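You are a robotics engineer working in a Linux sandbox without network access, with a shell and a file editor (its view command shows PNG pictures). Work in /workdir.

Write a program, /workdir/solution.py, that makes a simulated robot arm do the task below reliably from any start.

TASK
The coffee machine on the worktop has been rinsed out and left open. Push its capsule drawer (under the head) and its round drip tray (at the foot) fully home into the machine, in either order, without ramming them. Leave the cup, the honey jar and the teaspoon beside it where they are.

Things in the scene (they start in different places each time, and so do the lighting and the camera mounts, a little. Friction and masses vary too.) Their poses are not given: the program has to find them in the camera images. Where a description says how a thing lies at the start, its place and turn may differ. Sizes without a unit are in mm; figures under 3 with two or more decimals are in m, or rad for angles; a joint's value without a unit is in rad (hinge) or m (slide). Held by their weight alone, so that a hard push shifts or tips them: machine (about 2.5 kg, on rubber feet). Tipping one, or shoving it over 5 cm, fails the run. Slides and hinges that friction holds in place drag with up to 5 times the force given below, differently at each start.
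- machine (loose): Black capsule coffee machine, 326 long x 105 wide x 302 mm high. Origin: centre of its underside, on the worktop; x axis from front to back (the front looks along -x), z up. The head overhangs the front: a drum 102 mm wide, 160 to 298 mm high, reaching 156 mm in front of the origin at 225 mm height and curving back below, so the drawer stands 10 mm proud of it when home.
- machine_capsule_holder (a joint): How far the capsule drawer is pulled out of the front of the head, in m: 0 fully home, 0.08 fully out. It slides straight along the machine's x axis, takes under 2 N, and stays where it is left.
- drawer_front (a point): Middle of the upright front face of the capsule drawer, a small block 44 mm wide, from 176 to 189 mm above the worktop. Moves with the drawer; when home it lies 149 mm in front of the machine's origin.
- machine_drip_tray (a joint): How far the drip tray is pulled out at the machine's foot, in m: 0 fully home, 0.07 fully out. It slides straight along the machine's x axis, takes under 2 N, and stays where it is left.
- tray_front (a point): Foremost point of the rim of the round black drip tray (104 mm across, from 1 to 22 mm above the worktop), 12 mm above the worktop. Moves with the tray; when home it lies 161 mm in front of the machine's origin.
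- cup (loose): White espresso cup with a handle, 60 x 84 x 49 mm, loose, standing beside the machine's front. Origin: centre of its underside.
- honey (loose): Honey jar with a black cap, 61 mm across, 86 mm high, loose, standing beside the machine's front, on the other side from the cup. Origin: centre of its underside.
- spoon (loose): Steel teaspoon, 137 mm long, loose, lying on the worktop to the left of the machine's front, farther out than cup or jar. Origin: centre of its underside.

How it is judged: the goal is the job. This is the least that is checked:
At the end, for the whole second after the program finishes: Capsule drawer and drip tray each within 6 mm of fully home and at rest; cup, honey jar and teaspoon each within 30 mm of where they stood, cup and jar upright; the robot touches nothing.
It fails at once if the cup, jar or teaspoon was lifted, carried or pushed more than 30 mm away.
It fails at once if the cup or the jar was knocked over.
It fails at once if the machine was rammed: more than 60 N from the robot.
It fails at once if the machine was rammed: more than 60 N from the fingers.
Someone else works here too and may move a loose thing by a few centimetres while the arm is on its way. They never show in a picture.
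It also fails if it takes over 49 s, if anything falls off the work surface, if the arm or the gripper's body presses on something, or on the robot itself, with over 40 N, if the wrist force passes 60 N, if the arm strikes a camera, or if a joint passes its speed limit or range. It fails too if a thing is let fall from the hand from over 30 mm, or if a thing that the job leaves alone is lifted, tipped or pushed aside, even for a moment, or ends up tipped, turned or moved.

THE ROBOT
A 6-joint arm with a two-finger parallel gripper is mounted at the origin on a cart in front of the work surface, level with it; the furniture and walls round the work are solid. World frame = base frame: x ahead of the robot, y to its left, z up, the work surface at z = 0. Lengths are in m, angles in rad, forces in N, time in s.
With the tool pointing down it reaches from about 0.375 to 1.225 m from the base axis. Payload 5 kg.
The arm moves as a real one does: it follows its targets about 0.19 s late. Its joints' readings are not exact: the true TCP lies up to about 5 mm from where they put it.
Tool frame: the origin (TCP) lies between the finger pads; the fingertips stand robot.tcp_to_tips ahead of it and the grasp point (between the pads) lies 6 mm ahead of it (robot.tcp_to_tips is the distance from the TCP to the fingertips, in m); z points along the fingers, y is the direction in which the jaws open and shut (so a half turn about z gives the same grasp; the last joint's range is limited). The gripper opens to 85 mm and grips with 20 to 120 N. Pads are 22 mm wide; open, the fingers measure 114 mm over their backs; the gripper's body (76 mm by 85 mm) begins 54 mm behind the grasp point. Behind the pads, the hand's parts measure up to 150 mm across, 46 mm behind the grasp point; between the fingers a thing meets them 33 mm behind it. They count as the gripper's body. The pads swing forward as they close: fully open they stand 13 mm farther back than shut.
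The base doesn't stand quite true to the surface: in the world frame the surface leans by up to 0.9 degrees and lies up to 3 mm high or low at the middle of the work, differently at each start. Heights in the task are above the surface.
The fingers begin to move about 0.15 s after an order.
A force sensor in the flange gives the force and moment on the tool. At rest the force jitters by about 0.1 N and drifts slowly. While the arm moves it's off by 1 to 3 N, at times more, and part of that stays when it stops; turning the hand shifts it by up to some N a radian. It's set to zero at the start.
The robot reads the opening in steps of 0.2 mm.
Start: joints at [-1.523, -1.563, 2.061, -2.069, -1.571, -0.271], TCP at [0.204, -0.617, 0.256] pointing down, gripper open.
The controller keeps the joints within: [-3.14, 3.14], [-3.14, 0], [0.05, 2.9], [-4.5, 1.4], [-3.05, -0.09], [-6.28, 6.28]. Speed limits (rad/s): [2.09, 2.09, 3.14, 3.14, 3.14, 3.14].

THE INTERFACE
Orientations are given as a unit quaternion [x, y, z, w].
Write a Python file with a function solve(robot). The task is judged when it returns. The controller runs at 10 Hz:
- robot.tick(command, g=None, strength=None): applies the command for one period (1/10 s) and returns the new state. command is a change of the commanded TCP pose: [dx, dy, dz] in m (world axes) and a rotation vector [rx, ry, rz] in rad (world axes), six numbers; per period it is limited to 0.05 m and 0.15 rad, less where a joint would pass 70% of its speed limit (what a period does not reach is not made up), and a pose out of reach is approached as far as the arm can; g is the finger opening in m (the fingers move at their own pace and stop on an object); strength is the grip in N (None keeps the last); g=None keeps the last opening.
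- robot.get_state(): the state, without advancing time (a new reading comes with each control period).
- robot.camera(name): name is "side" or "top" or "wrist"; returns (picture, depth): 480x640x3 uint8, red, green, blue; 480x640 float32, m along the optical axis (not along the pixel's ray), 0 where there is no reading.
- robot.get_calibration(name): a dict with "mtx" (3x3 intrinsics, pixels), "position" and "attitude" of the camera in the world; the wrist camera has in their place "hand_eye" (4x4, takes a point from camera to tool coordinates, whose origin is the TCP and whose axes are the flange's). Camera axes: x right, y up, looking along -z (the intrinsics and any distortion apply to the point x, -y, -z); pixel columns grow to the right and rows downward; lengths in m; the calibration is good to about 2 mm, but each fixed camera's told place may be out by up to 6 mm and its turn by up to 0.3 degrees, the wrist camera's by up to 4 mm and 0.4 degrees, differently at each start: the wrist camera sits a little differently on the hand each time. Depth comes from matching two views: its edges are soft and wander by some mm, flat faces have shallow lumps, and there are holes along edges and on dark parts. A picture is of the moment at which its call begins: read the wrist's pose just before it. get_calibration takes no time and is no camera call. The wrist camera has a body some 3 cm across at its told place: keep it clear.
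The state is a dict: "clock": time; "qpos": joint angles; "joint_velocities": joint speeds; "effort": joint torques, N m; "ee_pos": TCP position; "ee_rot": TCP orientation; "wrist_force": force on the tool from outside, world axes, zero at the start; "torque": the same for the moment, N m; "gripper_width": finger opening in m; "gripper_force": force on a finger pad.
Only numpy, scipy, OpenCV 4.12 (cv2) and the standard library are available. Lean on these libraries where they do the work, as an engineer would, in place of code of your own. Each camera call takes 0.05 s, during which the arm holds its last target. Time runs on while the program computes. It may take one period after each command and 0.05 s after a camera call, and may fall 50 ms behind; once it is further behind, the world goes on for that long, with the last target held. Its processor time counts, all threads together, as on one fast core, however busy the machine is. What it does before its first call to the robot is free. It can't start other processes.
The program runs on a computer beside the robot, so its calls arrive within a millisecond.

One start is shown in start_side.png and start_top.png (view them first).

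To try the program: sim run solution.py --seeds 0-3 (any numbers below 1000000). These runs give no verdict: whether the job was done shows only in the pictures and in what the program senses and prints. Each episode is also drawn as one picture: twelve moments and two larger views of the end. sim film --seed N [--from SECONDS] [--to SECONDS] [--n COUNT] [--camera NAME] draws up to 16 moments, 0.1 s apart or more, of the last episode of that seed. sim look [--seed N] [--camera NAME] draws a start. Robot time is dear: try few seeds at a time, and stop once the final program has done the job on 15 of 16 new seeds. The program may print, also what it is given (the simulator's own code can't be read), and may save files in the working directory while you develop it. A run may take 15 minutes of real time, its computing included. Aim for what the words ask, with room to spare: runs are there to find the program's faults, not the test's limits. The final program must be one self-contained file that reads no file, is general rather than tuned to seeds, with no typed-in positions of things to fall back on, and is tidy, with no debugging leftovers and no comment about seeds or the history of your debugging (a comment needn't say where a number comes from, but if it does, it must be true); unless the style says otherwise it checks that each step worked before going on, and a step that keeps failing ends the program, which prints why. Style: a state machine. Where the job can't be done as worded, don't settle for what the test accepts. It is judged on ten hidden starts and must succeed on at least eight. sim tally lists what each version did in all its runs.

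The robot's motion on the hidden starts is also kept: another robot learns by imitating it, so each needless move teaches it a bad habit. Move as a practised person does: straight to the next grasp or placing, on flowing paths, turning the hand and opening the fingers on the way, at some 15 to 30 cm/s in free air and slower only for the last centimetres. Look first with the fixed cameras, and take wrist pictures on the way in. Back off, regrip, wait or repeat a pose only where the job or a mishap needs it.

View /workdir/start_side.png

View /workdir/start_top.png

```bash
cd /workdir; ls -la; sim --help; sim run --help; sim look --help; sim film --help; nproc; python3 -c "import matplotlib; print('mpl')"
```

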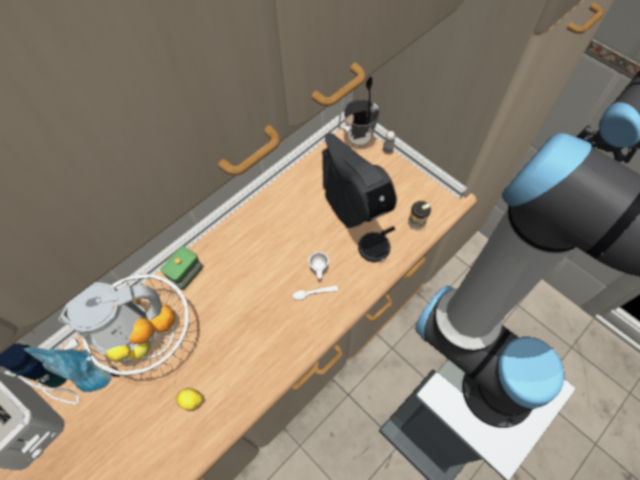

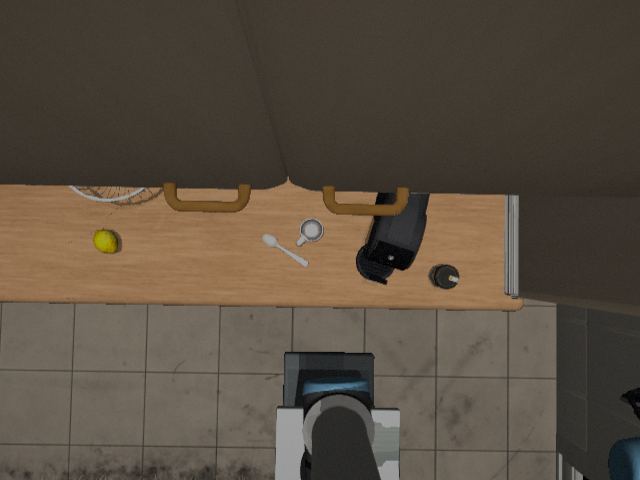

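```text
total 764
drwxr-xr-x  3 agent agent   4096 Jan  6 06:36 .
drwxr-xr-x 23 root  root    4096 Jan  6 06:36 ..
drwxr-xr-x  2 agent agent   4096 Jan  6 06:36 pics
-rw-r--r--  1 agent agent 346568 Jan  1  1970 start_side.png
-rw-r--r--  1 agent agent 419609 Jan  1  1970 start_top.png
usage: sim [-h] {run,look,film,tally} ...

positional arguments:
  {run,look,film,tally}

options:
  -h, --help            show this help message and exit
usage: sim run [-h] [--seeds SEEDS] [--film] program

positional arguments:
  program

options:
  -h, --help     show this help message and exit
  --seeds SEEDS
  --film
usage: sim look [-h] [--seed SEED] [--camera CAMERA]

options:
  -h, --help       show this help message and exit
  --seed SEED
  --camera CAMERA
usage: sim film [-h] [--seed SEED] [--from START] [--to STOP] [--n N]
                [--camera CAMERA]

options:
  -h, --help       show this help message and exit
  --seed SEED
  --from START
  --to STOP
  --n N
  --camera CAMERA
4
Traceback (most recent call last):
  File "<string>", line 1, in <module>
    import matplotlib; print('mpl')
    ^^^^^^^^^^^^^^^^^
ModuleNotFoundError: No module named 'matplotlib'
```

```bash
cd /workdir; mkdir -p data; cat > grab.py <<'E'
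import numpy as np, pickle, os
def solve(robot):
    d={'state':robot.get_state()}
    for n in ('side','top','wrist'):
        d[n]=robot.camera(n); d[n+'_cal']=robot.get_calibration(n)
    k=len(os.listdir('/workdir/data'))
    pickle.dump(d,open('/workdir/data/g%d_%d.pkl'%(k,os.getpid()),'wb'))
    print(k,robot.tcp_to_tips,[a for a in dir(robot) if a[0]!='_'])
    if k==0:
        print(d['state'])
    for n in ('side','top','wrist'): print(d[n+'_cal'])
E
sim run grab.py --seeds 0-5; ls data pics
```

```text
seed 0: ran (1.45 s)
  peaks (forces smoothed over 0.04 s; joint_speed as a share of its limit): {'wrist_N': 0.05, 'joint_speed': 0.0}
  printed:
    0 0.025 ['PlanningError', 'camera', 'get_calibration', 'get_state', 'tcp_to_tips', 'tick']
    {'clock': 0.0, 'qpos': array([-1.52300325, -1.56330162,  2.0612062 , -2.06879878, -1.57079935,
           -0.27100889]), 'joint_velocities': array([ 5.40918665e-04, -2.25632716e-04, -9.28641855e-04, -5.53907031e-04,
           -1.33553169e-03, -4.86838896e-05]), 'effort': array([-2.67126522e-01, -4.15621827e+01, -4.16531472e+01, -4.13585129e+00,
            4.39030351e-03,  3.34676433e-03]), 'ee_pos': array([ 0.20372155, -0.61726437,  0.25634316]), 'ee_rot': array([ 8.10379266e-01, -5.85905661e-01,  2.93511258e-05,  3.91865435e-05]), 'wrist_force': array([0., 0., 0.]), 'torque': array([-3.12680559e-05, -4.39951536e-04,  2.66131260e-04]), 'gripper_force': 0.0, 'gripper_width': 0.085306}
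    {'mtx': array([[472.07256789,   0.        , 328.18078873],
           [  0.        , 472.07256789, 249.83742835],
           [  0.        ,   0.        ,   1.        ]]), 'position': array([0.13822273, 0.48226534, 1.30107411]), 'attitude': array([-0.09699912,  0.21760452,  0.89776914, -0.37047269])}
    {'mtx': array([[553.77508544,   0.        , 320.40314577],
           [  0.        , 553.77508544, 240.16165702],
           [  0.        ,   0.        ,   1.        ]]), 'position': array([0.5378945 , 0.08092983, 1.444293  ]), 'attitude': array([ 0.01982866, -0.01492396, -0.70599741,  0.70777946])}
    {'mtx': array([[367.24027375,   0.        , 316.63722287],
           [  0.        , 367.24027375, 242.40307639],
           [  0.        ,   0.        ,   1.        ]]), 'hand_eye': array([[-2.13544970e-04,  9.51901682e-01,  3.06403561e-01,
             7.82621393e-02],
           [ 9.99999974e-01,  1.79435752e-04,  1.39488492e-04,
             2.41576607e-02],
           [ 7.77995765e-05,  3.06403583e-01, -9.51901696e-01,
            -1.16274948e-01],
           [ 0.00000000e+00,  0.00000000e+00,  0.00000000e+00,
             1.00000000e+00]])}
seed 1: ran (1.45 s)
  peaks (forces smoothed over 0.04 s; joint_speed as a share of its limit): {'wrist_N': 0.03, 'joint_speed': 0.0}
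  printed:
    3 0.025 ['PlanningError', 'camera', 'get_calibration', 'get_state', 'tcp_to_tips', 'tick']
    {'mtx': array([[472.07256789,   0.        , 328.18078873],
           [  0.        , 472.07256789, 249.83742835],
           [  0.        ,   0.        ,   1.        ]]), 'position': array([0.17187584, 0.49919029, 1.32287493]), 'attitude': array([-0.08205485,  0.21580707,  0.90378338, -0.36037469])}
    {'mtx': array([[553.77508544,   0.        , 320.40314577],
           [  0.        , 553.77508544, 240.16165702],
           [  0.        ,   0.        ,   1.        ]]), 'position': array([0.5551465 , 0.08347788, 1.43745279]), 'attitude': array([-0.00183591,  0.00697588,  0.71383978, -0.7002719 ])}
    {'mtx': array([[367.24027375,   0.        , 316.63722287],
           [  0.        , 367.24027375, 242.40307639],
           [  0.        ,   0.        ,   1.        ]]), 'hand_eye': array([[-2.13544970e-04,  9.51901682e-01,  3.06403561e-01,
             7.82627288e-02],
           [ 9.99999974e-01,  1.79435752e-04,  1.39488492e-04,
             2.41523085e-02],
           [ 7.77995765e-05,  3.06403583e-01, -9.51901696e-01,
            -1.16275603e-01],
           [ 0.00000000e+00,  0.00000000e+00,  0.00000000e+00,
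             1.00000000e+00]])}
seed 2: ran (1.45 s)
  peaks (forces smoothed over 0.04 s; joint_speed as a share of its limit): {'wrist_N': 0.03, 'joint_speed': 0.0}
  printed:
    1 0.025 ['PlanningError', 'camera', 'get_calibration', 'get_state', 'tcp_to_tips', 'tick']
    {'mtx': array([[472.07256789,   0.        , 328.18078873],
           [  0.        , 472.07256789, 249.83742835],
           [  0.        ,   0.        ,   1.        ]]), 'position': array([0.15707632, 0.47937276, 1.31565518]), 'attitude': array([-0.10212032,  0.20849016,  0.89522437, -0.3803638 ])}
    {'mtx': array([[553.77508544,   0.        , 320.40314577],
           [  0.        , 553.77508544, 240.16165702],
           [  0.        ,   0.        ,   1.        ]]), 'position': array([0.51969947, 0.05952078, 1.4650282 ]), 'attitude': array([-0.02249531,  0.01259328,  0.71732079, -0.69626594])}
    {'mtx': array([[367.24027375,   0.        , 316.63722287],
           [  0.        , 367.24027375, 242.40307639],
           [  0.        ,   0.        ,   1.        ]]), 'hand_eye': array([[-2.13544970e-04,  9.51901682e-01,  3.06403561e-01,
             7.82593966e-02],
           [ 9.99999974e-01,  1.79435752e-04,  1.39488492e-04,
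             2.41466802e-02],
           [ 7.77995765e-05,  3.06403583e-01, -9.51901696e-01,
            -1.16276871e-01],
           [ 0.00000000e+00,  0.00000000e+00,  0.00000000e+00,
             1.00000000e+00]])}
seed 3: ran (1.45 s)
  peaks (forces smoothed over 0.04 s; joint_speed as a share of its limit): {'wrist_N': 0.03, 'joint_speed': 0.0}
  printed:
    2 0.025 ['PlanningError', 'camera', 'get_calibration', 'get_state', 'tcp_to_tips', 'tick']
    {'mtx': array([[472.07256789,   0.        , 328.18078873],
           [  0.        , 472.07256789, 249.83742835],
           [  0.        ,   0.        ,   1.        ]]), 'position': array([0.11805045, 0.48495478, 1.30232121]), 'attitude': array([-0.10034318,  0.21839454,  0.87919893, -0.41139314])}
    {'mtx': array([[553.77508544,   0.        , 320.40314577],
           [  0.        , 553.77508544, 240.16165702],
           [  0.        ,   0.        ,   1.        ]]), 'position': array([0.51708907, 0.06804484, 1.45747041]), 'attitude': array([-0.01932889,  0.01432733,  0.71135017, -0.70242584])}
    {'mtx': array([[367.24027375,   0.        , 316.63722287],
           [  0.        , 367.24027375, 242.40307639],
           [  0.        ,   0.        ,   1.        ]]), 'hand_eye': array([[-2.13544970e-04,  9.51901682e-01,  3.06403561e-01,
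             7.82625953e-02],
           [ 9.99999974e-01,  1.79435752e-04,  1.39488492e-04,
             2.41545566e-02],
           [ 7.77995765e-05,  3.06403583e-01, -9.51901696e-01,
            -1.16275309e-01],
           [ 0.00000000e+00,  0.00000000e+00,  0.00000000e+00,
             1.00000000e+00]])}
seed 4: ran (1.45 s)
  peaks (forces smoothed over 0.04 s; joint_speed as a share of its limit): {'wrist_N': 0.03, 'joint_speed': 0.0}
  printed:
    5 0.025 ['PlanningError', 'camera', 'get_calibration', 'get_state', 'tcp_to_tips', 'tick']
    {'mtx': array([[472.07256789,   0.        , 328.18078873],
           [  0.        , 472.07256789, 249.83742835],
           [  0.        ,   0.        ,   1.        ]]), 'position': array([0.15613514, 0.5028724 , 1.3243443 ]), 'attitude': array([-0.08806824,  0.22534581,  0.88800194, -0.39104451])}
    {'mtx': array([[553.77508544,   0.        , 320.40314577],
           [  0.        , 553.77508544, 240.16165702],
           [  0.        ,   0.        ,   1.        ]]), 'position': array([0.5521288 , 0.08430119, 1.43699031]), 'attitude': array([-0.01148183,  0.01886996,  0.71838796, -0.6952919 ])}
    {'mtx': array([[367.24027375,   0.        , 316.63722287],
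           [  0.        , 367.24027375, 242.40307639],
           [  0.        ,   0.        ,   1.        ]]), 'hand_eye': array([[-2.13544970e-04,  9.51901682e-01,  3.06403561e-01,
             7.82634278e-02],
           [ 9.99999974e-01,  1.79435752e-04,  1.39488492e-04,
             2.41518290e-02],
           [ 7.77995765e-05,  3.06403583e-01, -9.51901696e-01,
            -1.16275573e-01],
           [ 0.00000000e+00,  0.00000000e+00,  0.00000000e+00,
             1.00000000e+00]])}
seed 5: ran (1.45 s)
  peaks (forces smoothed over 0.04 s; joint_speed as a share of its limit): {'wrist_N': 0.05, 'joint_speed': 0.0}
  printed:
    4 0.025 ['PlanningError', 'camera', 'get_calibration', 'get_state', 'tcp_to_tips', 'tick']
    {'mtx': array([[472.07256789,   0.        , 328.18078873],
           [  0.        , 472.07256789, 249.83742835],
           [  0.        ,   0.        ,   1.        ]]), 'position': array([0.16678569, 0.47107545, 1.30837313]), 'attitude': array([-0.0941073 ,  0.19991266,  0.9009375 , -0.37348408])}
    {'mtx': array([[553.77508544,   0.        , 320.40314577],
           [  0.        , 553.77508544, 240.16165702],
           [  0.        ,   0.        ,   1.        ]]), 'position': array([0.5143142 , 0.06182861, 1.46273772]), 'attitude': array([-0.02366615,  0.01687925,  0.71390369, -0.69964028])}
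    {'mtx': array([[367.24027375,   0.        , 316.63722287],
           [  0.        , 367.24027375, 242.40307639],
           [  0.        ,   0.        ,   1.        ]]), 'hand_eye': array([[-2.13544970e-04,  9.51901682e-01,  3.06403561e-01,
             7.82592307e-02],
           [ 9.99999974e-01,  1.79435752e-04,  1.39488492e-04,
             2.41501656e-02],
           [ 7.77995765e-05,  3.06403583e-01, -9.51901696e-01,
            -1.16276397e-01],
           [ 0.00000000e+00,  0.00000000e+00,  0.00000000e+00,
             1.00000000e+00]])}
6 run
data:
g0_862.pkl
g1_863.pkl
g2_865.pkl
g3_864.pkl
g4_903.pkl
g5_900.pkl

pics:
```

```bash
cd /workdir; cat > viz.py <<'E'
import numpy as np, pickle, glob, cv2
from scipy.spatial.transform import Rotation as R
def cloud(dep,K,Rm,p):
    v,u=np.mgrid[:480,:640]
    c=np.stack([(u-K[0,2])/K[0,0]*dep,-(v-K[1,2])/K[1,1]*dep,-dep],-1)
    return c@Rm.T+p
def fixed(d,n):
    c=d[n+'_cal']; return cloud(d[n][1],c['mtx'],R.from_quat(c['attitude']).as_matrix(),c['position'])
def ortho(P,C,ax,lo,hi,res,order):
    W=int((hi[0]-lo[0])/res);H=int((hi[1]-lo[1])/res)
    im=np.full((H,W,3),(90,40,40),np.uint8)
    i=np.argsort(order); P=P[i];C=C[i]
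    u=((P[:,ax[0]]-lo[0])/res).astype(int); v=H-1-((P[:,ax[1]]-lo[1])/res).astype(int)
    m=(u>=0)&(u<W-1)&(v>=0)&(v<H-1)
    for a in (0,1):
      for b in (0,1): im[v[m]+a,u[m]+b]=C[m]
    return im
def jet(z,lo,hi): return cv2.applyColorMap(np.clip((z-lo)/(hi-lo)*255,0,255).astype(np.uint8).reshape(-1,1),cv2.COLORMAP_TURBO).reshape(z.shape+(3,))
if __name__=='__main__':
    rows=[];r2=[]
    for f in sorted(glob.glob('data/g*.pkl')):
        d=pickle.load(open(f,'rb'));row=[];o=[]
        for n,(x0,y0) in (('side',(270,90)),('top',(280,130))):
            P=fixed(d,n);z=jet(P[...,2],-.02,.33);z[d[n][1]==0]=0
            for im in (d[n][0][...,::-1],z): row.append(cv2.resize(im[y0:y0+210,x0:x0+210],None,fx=2,fy=2,interpolation=cv2.INTER_NEAREST))
            m=(d[n][1]>0)&(P[...,2]<.4);Q=P[m]
            o.append(ortho(Q,jet(Q[:,2],-.02,.33),(0,1),(.3,-.6),(1.1,.4),.002,Q[:,2]))
        rows.append(np.hstack(row));r2.append(np.hstack(o))
    cv2.imwrite('a.png',np.vstack(rows[:3]));cv2.imwrite('b.png',np.vstack(rows[3:6]))
    cv2.imwrite('c.png',np.vstack([np.hstack(r2[i:i+2]) for i in (0,2,4)]))
    cv2.imwrite('w.png',d['wrist'][0][...,::-1])
E
python3 viz.py
```

View /workdir/a.png

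View /workdir/c.png

View /workdir/w.png

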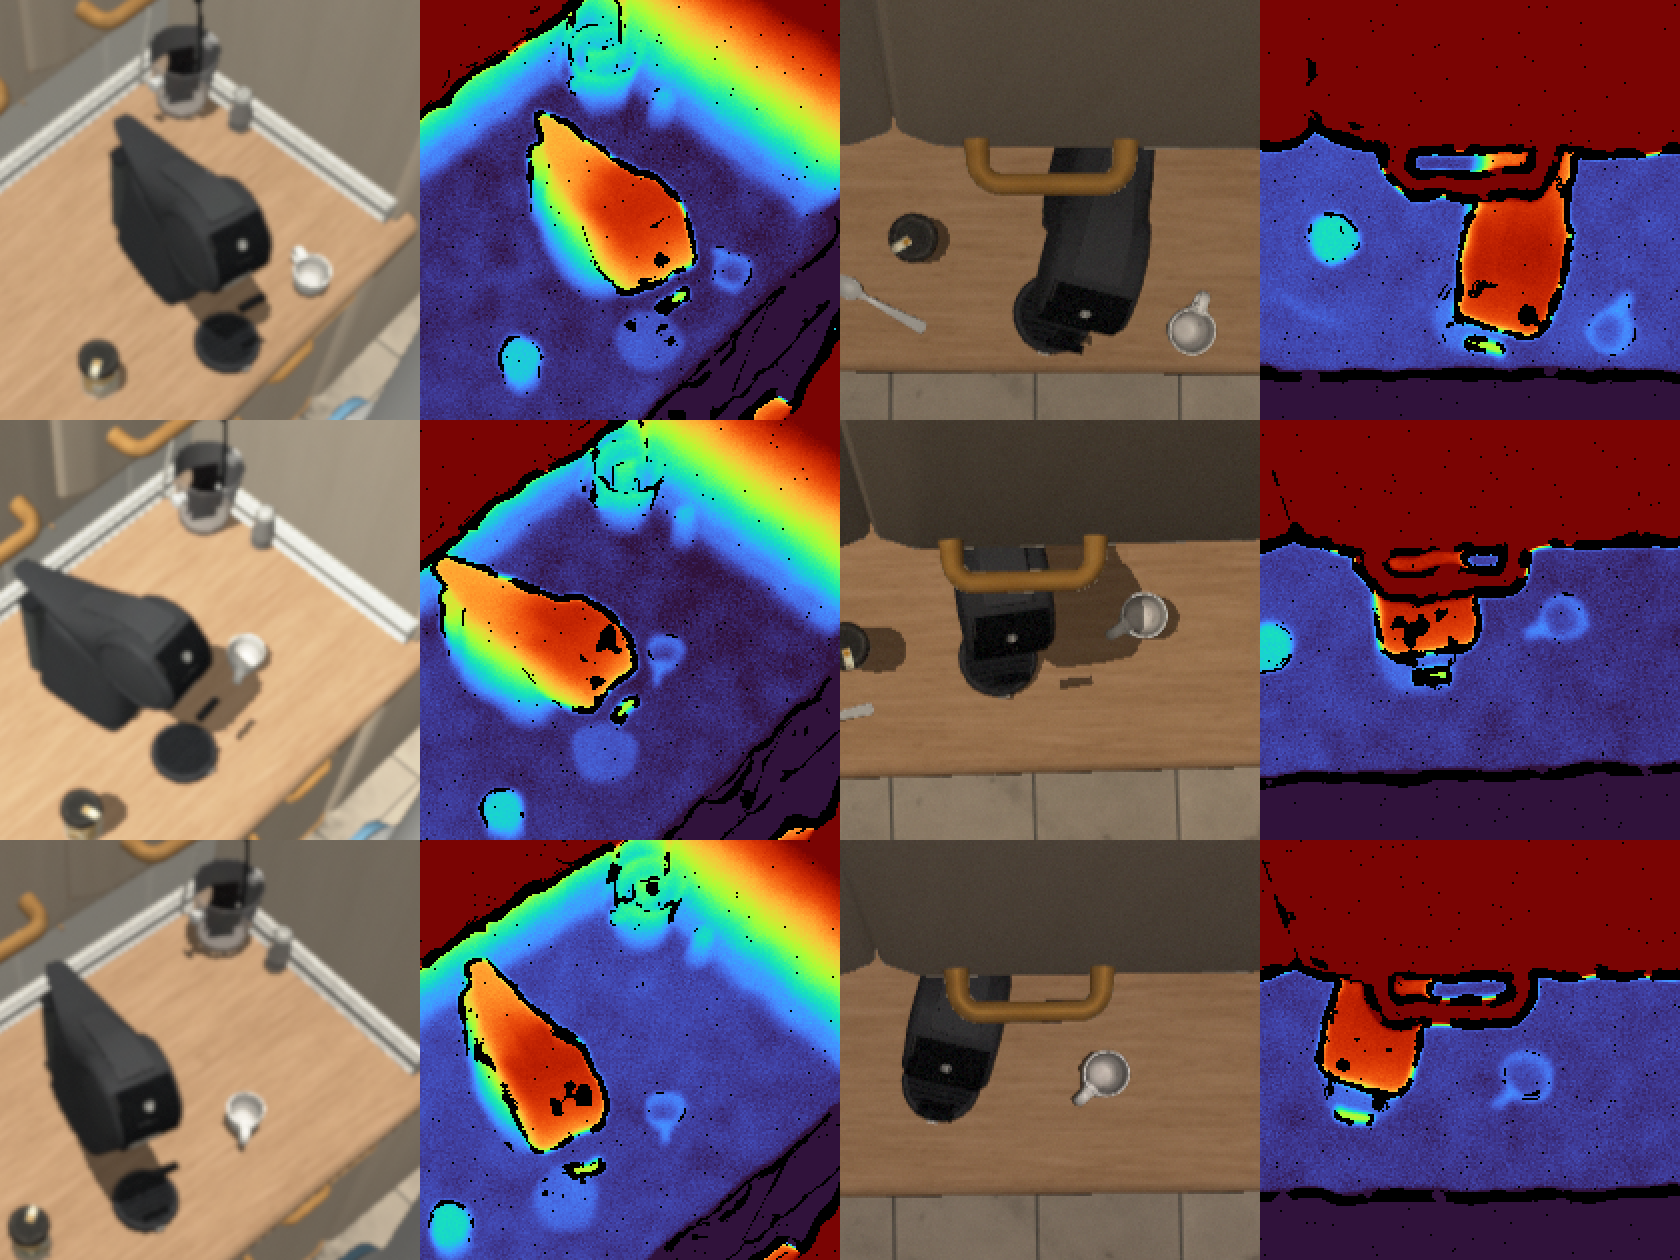

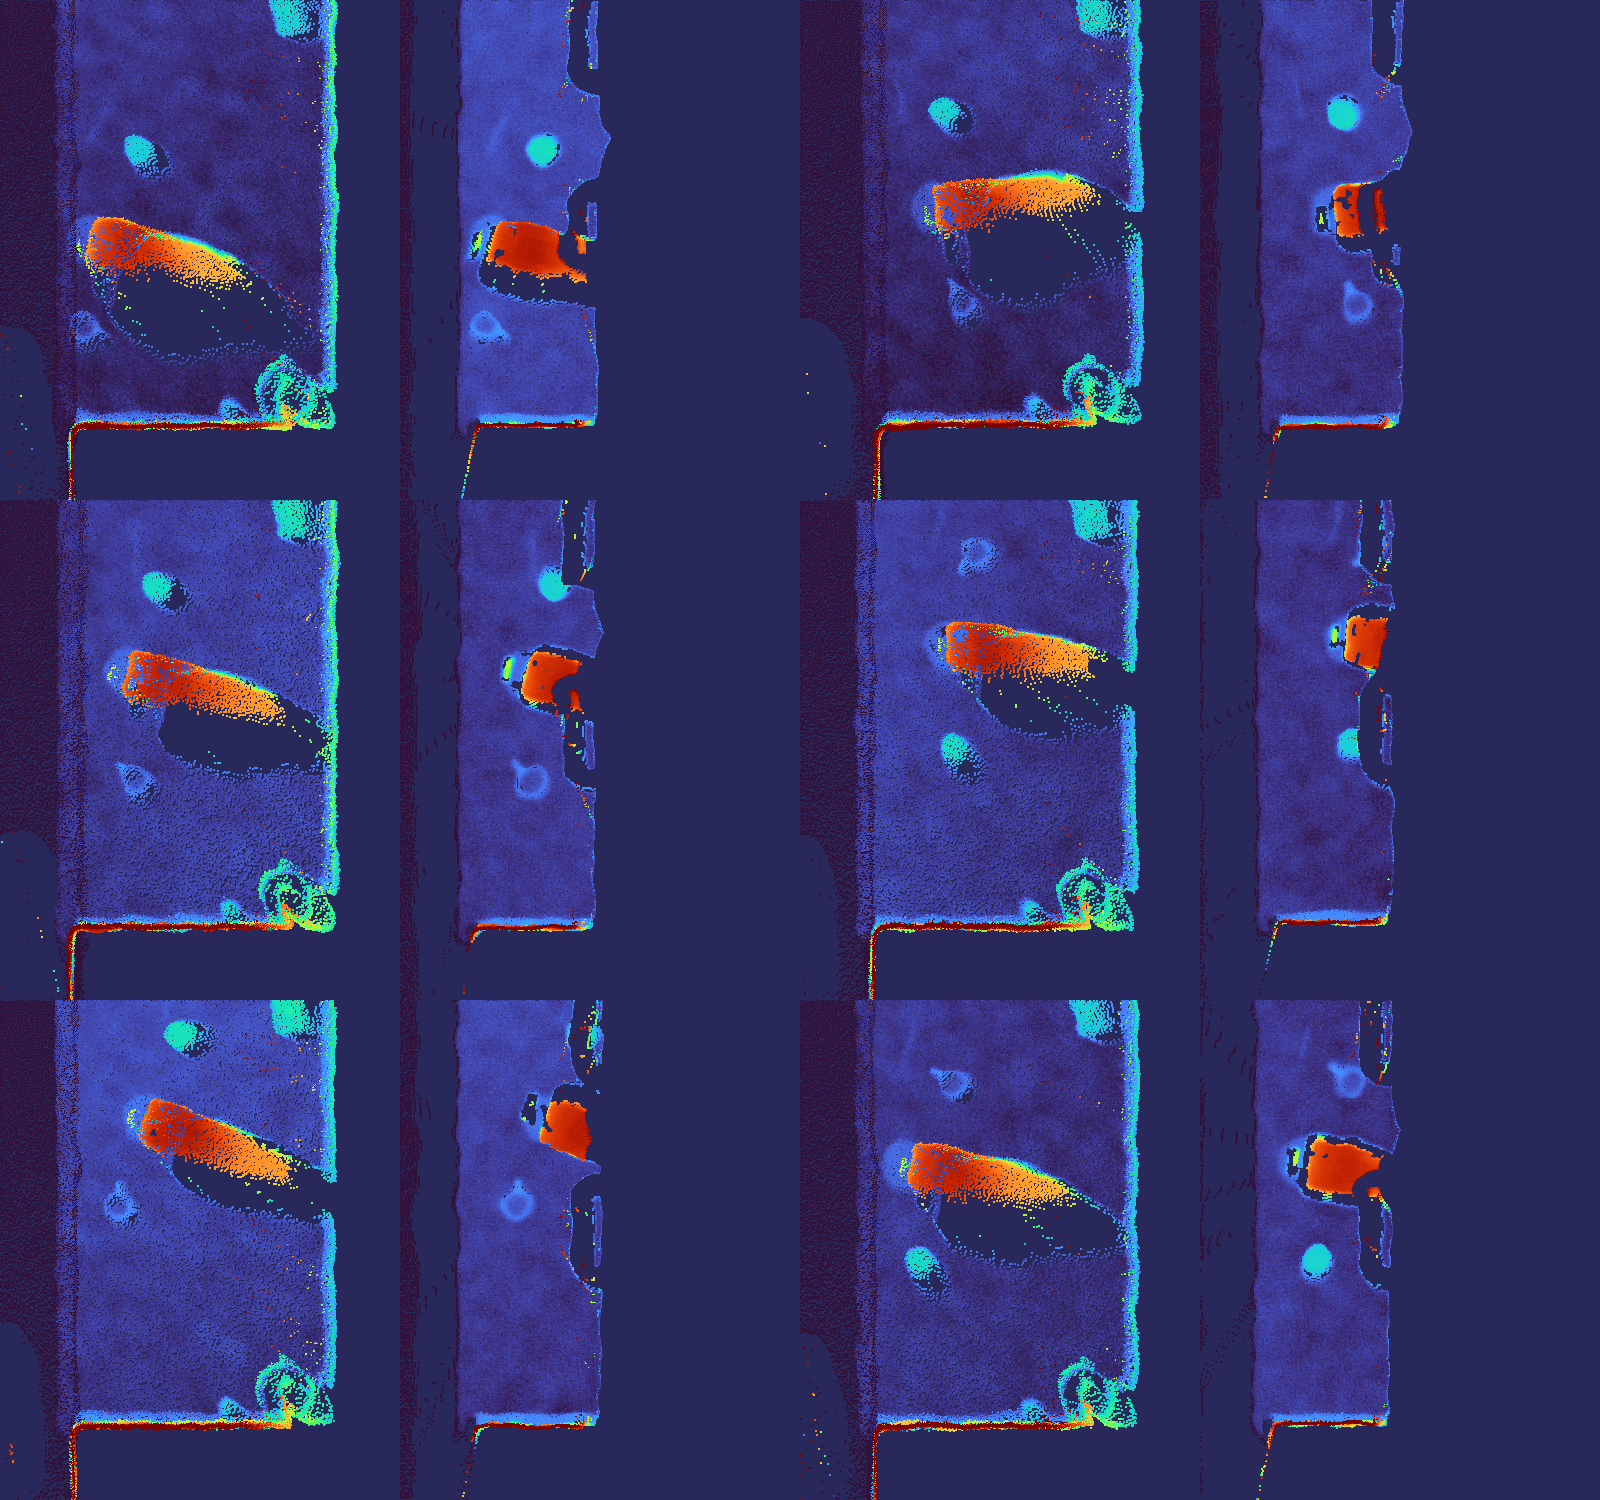

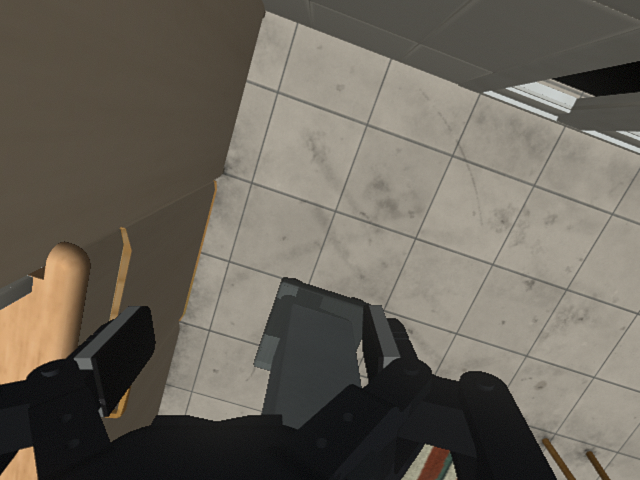

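```bash
cd /workdir; cat > kin.py <<'E'
import numpy as np
from scipy.spatial.transform import Rotation as R
from scipy.optimize import least_squares
D=[.1807,0,0,.17415,.11985,.11655];A=[0,-.6127,-.57155,0,0,0];AL=[np.pi/2,0,0,np.pi/2,-np.pi/2,0]
def frames(q):
    T=np.diag([-1.,-1,1,1]);o=[]
    for i in range(6):
        c,s,ca,sa=np.cos(q[i]),np.sin(q[i]),np.cos(AL[i]),np.sin(AL[i])
        T=T@np.array([[c,-s*ca,s*sa,A[i]*c],[s,c*ca,-c*sa,A[i]*s],[0,sa,ca,D[i]],[0,0,0,1]]);o.append(T)
    return o
q0=np.array([-1.52300325,-1.56330162,2.0612062,-2.06879878,-1.57079935,-0.27100889])
T0=np.eye(4);T0[:3,:3]=R.from_quat([8.10379266e-01,-5.85905661e-01,2.93511258e-05,3.91865435e-05]).as_matrix();T0[:3,3]=[0.20372155,-0.61726437,0.25634316]
TOOL=np.linalg.inv(frames(q0)[-1])@T0
def ik(p,Rm,q):
    def f(q):
        T=frames(q)[-1]@TOOL
        return np.r_[T[:3,3]-p,.3*R.from_matrix(T[:3,:3]@Rm.T).as_rotvec()]
    r=least_squares(f,q);return r.x,np.abs(r.fun).max()
def ori(yaw,tilt): return (R.from_euler('z',yaw)*R.from_euler('y',np.pi-tilt)).as_matrix()
if __name__=='__main__':
    np.set_printoptions(precision=3,suppress=True,linewidth=150)
    print(TOOL)
    for y,yaw in ((-.12,-.3),(0,0),(-.1,.1),(.15,-.3)):
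      for x,z,t in ((.39,.18,10),(.41,.18,20),(.43,.18,25),(.49,.18,35),(.49,.18,42),(.39,.01,0),(.42,.01,5),(.42,.01,15),(.48,.01,15),(.48,.01,20)):
        Rm=ori(yaw,np.radians(t));p=np.array([x,y,z])-.025*Rm[:,2]+.011*Rm[:,0]
        q,e=ik(p,Rm,np.array([-.6,-1.9,2.6,-2.3,-1.57,2.5]));F=frames(q)
        print(y,yaw,x,z,t,q,'%.3f'%e,'w1',F[2][:3,3],'w2',F[3][:3,3],'el',F[1][:3,3])
E
python3 kin.py; sim look --seed 0; sim look --seed 0 --camera foo
```

```text
[[ 0.     1.     0.     0.   ]
 [-1.     0.     0.     0.   ]
 [ 0.    -0.     1.     0.148]
 [ 0.     0.     0.     1.   ]]
-0.12 -0.3 0.39 0.18 10 [-0.825 -2.144  2.598 -2.177 -1.484  2.623] 0.000 w1 [ 0.123 -0.133  0.445] w2 [ 0.251 -0.015  0.445] el [-0.226  0.244  0.695]
-0.12 -0.3 0.41 0.18 20 [-0.86  -2.185  2.675 -2.36  -1.388  2.609] 0.000 w1 [ 0.099 -0.115  0.412] w2 [ 0.231 -0.001  0.412] el [-0.23   0.268  0.681]
-0.12 -0.3 0.43 0.18 25 [-0.848 -2.153  2.705 -2.501 -1.349  2.636] 0.000 w1 [ 0.099 -0.113  0.393] w2 [0.23  0.003 0.393] el [-0.223  0.253  0.693]
-0.12 -0.3 0.49 0.18 35 [-0.765 -1.949  2.733 -2.913 -1.311  2.752] 0.000 w1 [ 0.129 -0.124  0.347] w2 [0.249 0.002 0.347] el [-0.163  0.157  0.75 ]
-0.12 -0.3 0.49 0.18 42 [-0.812 -1.912  2.804 -3.128 -1.237  2.746] 0.000 w1 [ 0.106 -0.112  0.313] w2 [0.232 0.008 0.313] el [-0.141  0.149  0.758]
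-0.12 -0.3 0.39 0.01 0 [-0.753 -1.66   2.696 -2.607 -1.571  2.688] 0.000 w1 [ 0.173 -0.162  0.299] w2 [ 0.292 -0.035  0.299] el [-0.04   0.037  0.791]
-0.12 -0.3 0.42 0.01 5 [-0.727 -1.613  2.698 -2.735 -1.535  2.716] 0.000 w1 [ 0.18  -0.16   0.287] w2 [ 0.296 -0.03   0.287] el [-0.019  0.017  0.793]
-0.12 -0.3 0.42 0.01 15 [-0.792 -1.594  2.803 -3.011 -1.448  2.664] 0.000 w1 [ 0.132 -0.134  0.259] w2 [ 0.256 -0.012  0.259] el [-0.01   0.01   0.793]
-0.12 -0.3 0.48 0.01 15 [-0.673 -1.489  2.695 -3.022 -1.476  2.78 ] 0.000 w1 [ 0.199 -0.158  0.257] w2 [ 0.307 -0.022  0.257] el [ 0.039 -0.031  0.791]
-0.12 -0.3 0.48 0.01 20 [-0.698 -1.452  2.743 -3.186 -1.438  2.765] 0.000 w1 [ 0.176 -0.148  0.24 ] w2 [ 0.288 -0.015  0.24 ] el [ 0.056 -0.047  0.789]
0 0 0.39 0.18 10 [-0.559 -2.206  2.618 -2.131 -1.479  2.59 ] 0.000 w1 [ 0.136 -0.085  0.445] w2 [0.228 0.063 0.445] el [-0.308  0.193  0.674]
0 0 0.41 0.18 20 [-0.618 -2.257  2.692 -2.294 -1.371  2.552] 0.000 w1 [ 0.106 -0.075  0.414] w2 [0.207 0.067 0.414] el [-0.316  0.225  0.655]
0 0 0.43 0.18 25 [-0.625 -2.227  2.722 -2.427 -1.321  2.562] 0.000 w1 [ 0.105 -0.076  0.395] w2 [0.207 0.066 0.395] el [-0.303  0.219  0.666]
0 0 0.49 0.18 35 [-0.586 -2.019  2.753 -2.833 -1.248  2.643] 0.000 w1 [ 0.132 -0.088  0.35 ] w2 [0.229 0.057 0.35 ] el [-0.221  0.147  0.733]
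0 0 0.49 0.18 42 [-0.649 -2.     2.827 -3.019 -1.154  2.628] 0.000 w1 [ 0.105 -0.08   0.317] w2 [0.211 0.059 0.317] el [-0.203  0.154  0.738]
0 0 0.39 0.01 0 [-0.478 -1.7    2.728 -2.598 -1.571  2.664] 0.000 w1 [ 0.192 -0.1    0.299] w2 [0.272 0.055 0.299] el [-0.07   0.036  0.788]
0 0 0.42 0.01 5 [-0.472 -1.649  2.728 -2.728 -1.531  2.672] 0.000 w1 [ 0.198 -0.101  0.288] w2 [0.277 0.054 0.288] el [-0.042  0.022  0.792]
0 0 0.42 0.01 15 [-0.548 -1.635  2.834 -2.995 -1.435  2.609] 0.000 w1 [ 0.144 -0.088  0.26 ] w2 [0.234 0.061 0.26 ] el [-0.033  0.02   0.792]
0 0 0.48 0.01 15 [-0.458 -1.516  2.723 -3.014 -1.456  2.697] 0.000 w1 [ 0.213 -0.105  0.258] w2 [0.29  0.051 0.258] el [ 0.03  -0.015  0.792]
0 0 0.48 0.01 20 [-0.49  -1.479  2.772 -3.175 -1.409  2.677] 0.000 w1 [ 0.188 -0.1    0.241] w2 [0.27  0.054 0.241] el [ 0.05  -0.026  0.791]
-0.1 0.1 0.39 0.18 10 [-0.84  -2.157  2.592 -2.109 -1.43   2.209] 0.000 w1 [ 0.12  -0.134  0.45 ] w2 [ 0.249 -0.017  0.45 ] el [-0.226  0.253  0.691]
-0.1 0.1 0.41 0.18 20 [-0.927 -2.205  2.655 -2.207 -1.274  2.142] 0.000 w1 [ 0.091 -0.121  0.426] w2 [ 0.23  -0.017  0.426] el [-0.218  0.29   0.674]
-0.1 0.1 0.43 0.18 25 [-0.941 -2.182  2.68  -2.3   -1.198  2.145] 0.000 w1 [ 0.089 -0.122  0.41 ] w2 [ 0.229 -0.019  0.41 ] el [-0.207  0.284  0.682]
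-0.1 0.1 0.49 0.18 35 [-0.9   -2.013  2.709 -2.629 -1.067  2.236] 0.000 w1 [ 0.11  -0.138  0.368] w2 [ 0.246 -0.03   0.368] el [-0.163  0.205  0.735]
-0.1 0.1 0.49 0.18 42 [-0.984 -2.021  2.776 -2.725 -0.938  2.19 ] 0.000 w1 [ 0.083 -0.125  0.341] w2 [ 0.228 -0.028  0.341] el [-0.148  0.222  0.732]
-0.1 0.1 0.39 0.01 0 [-0.721 -1.67   2.705 -2.605 -1.571  2.32 ] 0.000 w1 [ 0.174 -0.153  0.299] w2 [ 0.289 -0.022  0.299] el [-0.046  0.04   0.79 ]
-0.1 0.1 0.42 0.01 5 [-0.718 -1.627  2.702 -2.705 -1.507  2.326] 0.000 w1 [ 0.179 -0.156  0.29 ] w2 [ 0.294 -0.025  0.29 ] el [-0.026  0.023  0.792]
-0.1 0.1 0.42 0.01 15 [-0.832 -1.635  2.798 -2.893 -1.362  2.227] 0.000 w1 [ 0.126 -0.138  0.267] w2 [ 0.255 -0.021  0.267] el [-0.026  0.029  0.792]
-0.1 0.1 0.48 0.01 15 [-0.708 -1.516  2.694 -2.932 -1.383  2.351] 0.000 w1 [ 0.192 -0.164  0.264] w2 [ 0.305 -0.032  0.264] el [ 0.026 -0.022  0.792]
-0.1 0.1 0.48 0.01 20 [-0.757 -1.494  2.74  -3.05  -1.309  2.315] 0.000 w1 [ 0.167 -0.157  0.25 ] w2 [ 0.286 -0.031  0.25 ] el [ 0.034 -0.032  0.792]
0.15 -0.3 0.39 0.18 10 [-0.018 -2.063  2.571 -2.247 -1.619  3.419] 0.000 w1 [ 0.21  -0.004  0.443] w2 [0.213 0.17  0.443] el [-0.289  0.005  0.721]
0.15 -0.3 0.41 0.18 20 [ 0.027 -2.042  2.632 -2.493 -1.681  3.45 ] 0.000 w1 [0.197 0.005 0.409] w2 [0.192 0.179 0.409] el [-0.278 -0.007  0.727]
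0.15 -0.3 0.43 0.18 25 [ 0.049 -1.987  2.651 -2.647 -1.716  3.46 ] 0.000 w1 [0.202 0.01  0.389] w2 [0.194 0.184 0.389] el [-0.248 -0.012  0.741]
0.15 -0.3 0.49 0.18 35 [ 0.083 -1.793  2.653 -3.007 -1.787  3.461] 0.000 w1 [0.237 0.02  0.345] w2 [0.223 0.193 0.345] el [-0.134 -0.011  0.778]
0.15 -0.3 0.49 0.18 42 [ 0.115 -1.718  2.702 -3.243 -1.844  3.458] 0.000 w1 [0.225 0.026 0.311] w2 [0.205 0.199 0.311] el [-0.089 -0.01   0.787]
0.15 -0.3 0.39 0.01 0 [-0.056 -1.634  2.675 -2.611 -1.571  3.386] 0.000 w1 [ 0.25  -0.014  0.299] w2 [0.259 0.16  0.299] el [-0.039  0.002  0.792]
0.15 -0.3 0.42 0.01 5 [-0.035 -1.579  2.668 -2.744 -1.594  3.406] 0.000 w1 [ 0.26  -0.009  0.287] w2 [0.266 0.165 0.287] el [-0.005  0.     0.793]
0.15 -0.3 0.42 0.01 15 [ 0.003 -1.53   2.748 -3.039 -1.648  3.435] 0.000 w1 [0.223 0.001 0.257] w2 [0.222 0.175 0.257] el [0.025 0.    0.793]
0.15 -0.3 0.48 0.01 15 [ 0.003 -1.449  2.647 -3.019 -1.648  3.435] 0.000 w1 [0.282 0.001 0.257] w2 [0.282 0.175 0.257] el [0.074 0.    0.789]
0.15 -0.3 0.48 0.01 20 [ 0.022 -1.408  2.683 -3.178 -1.679  3.445] 0.000 w1 [0.266 0.006 0.239] w2 [0.262 0.18  0.239] el [0.099 0.002 0.785]
picture: /workdir/pics/look_1.png
refused: cameras: side, top, wrist
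```

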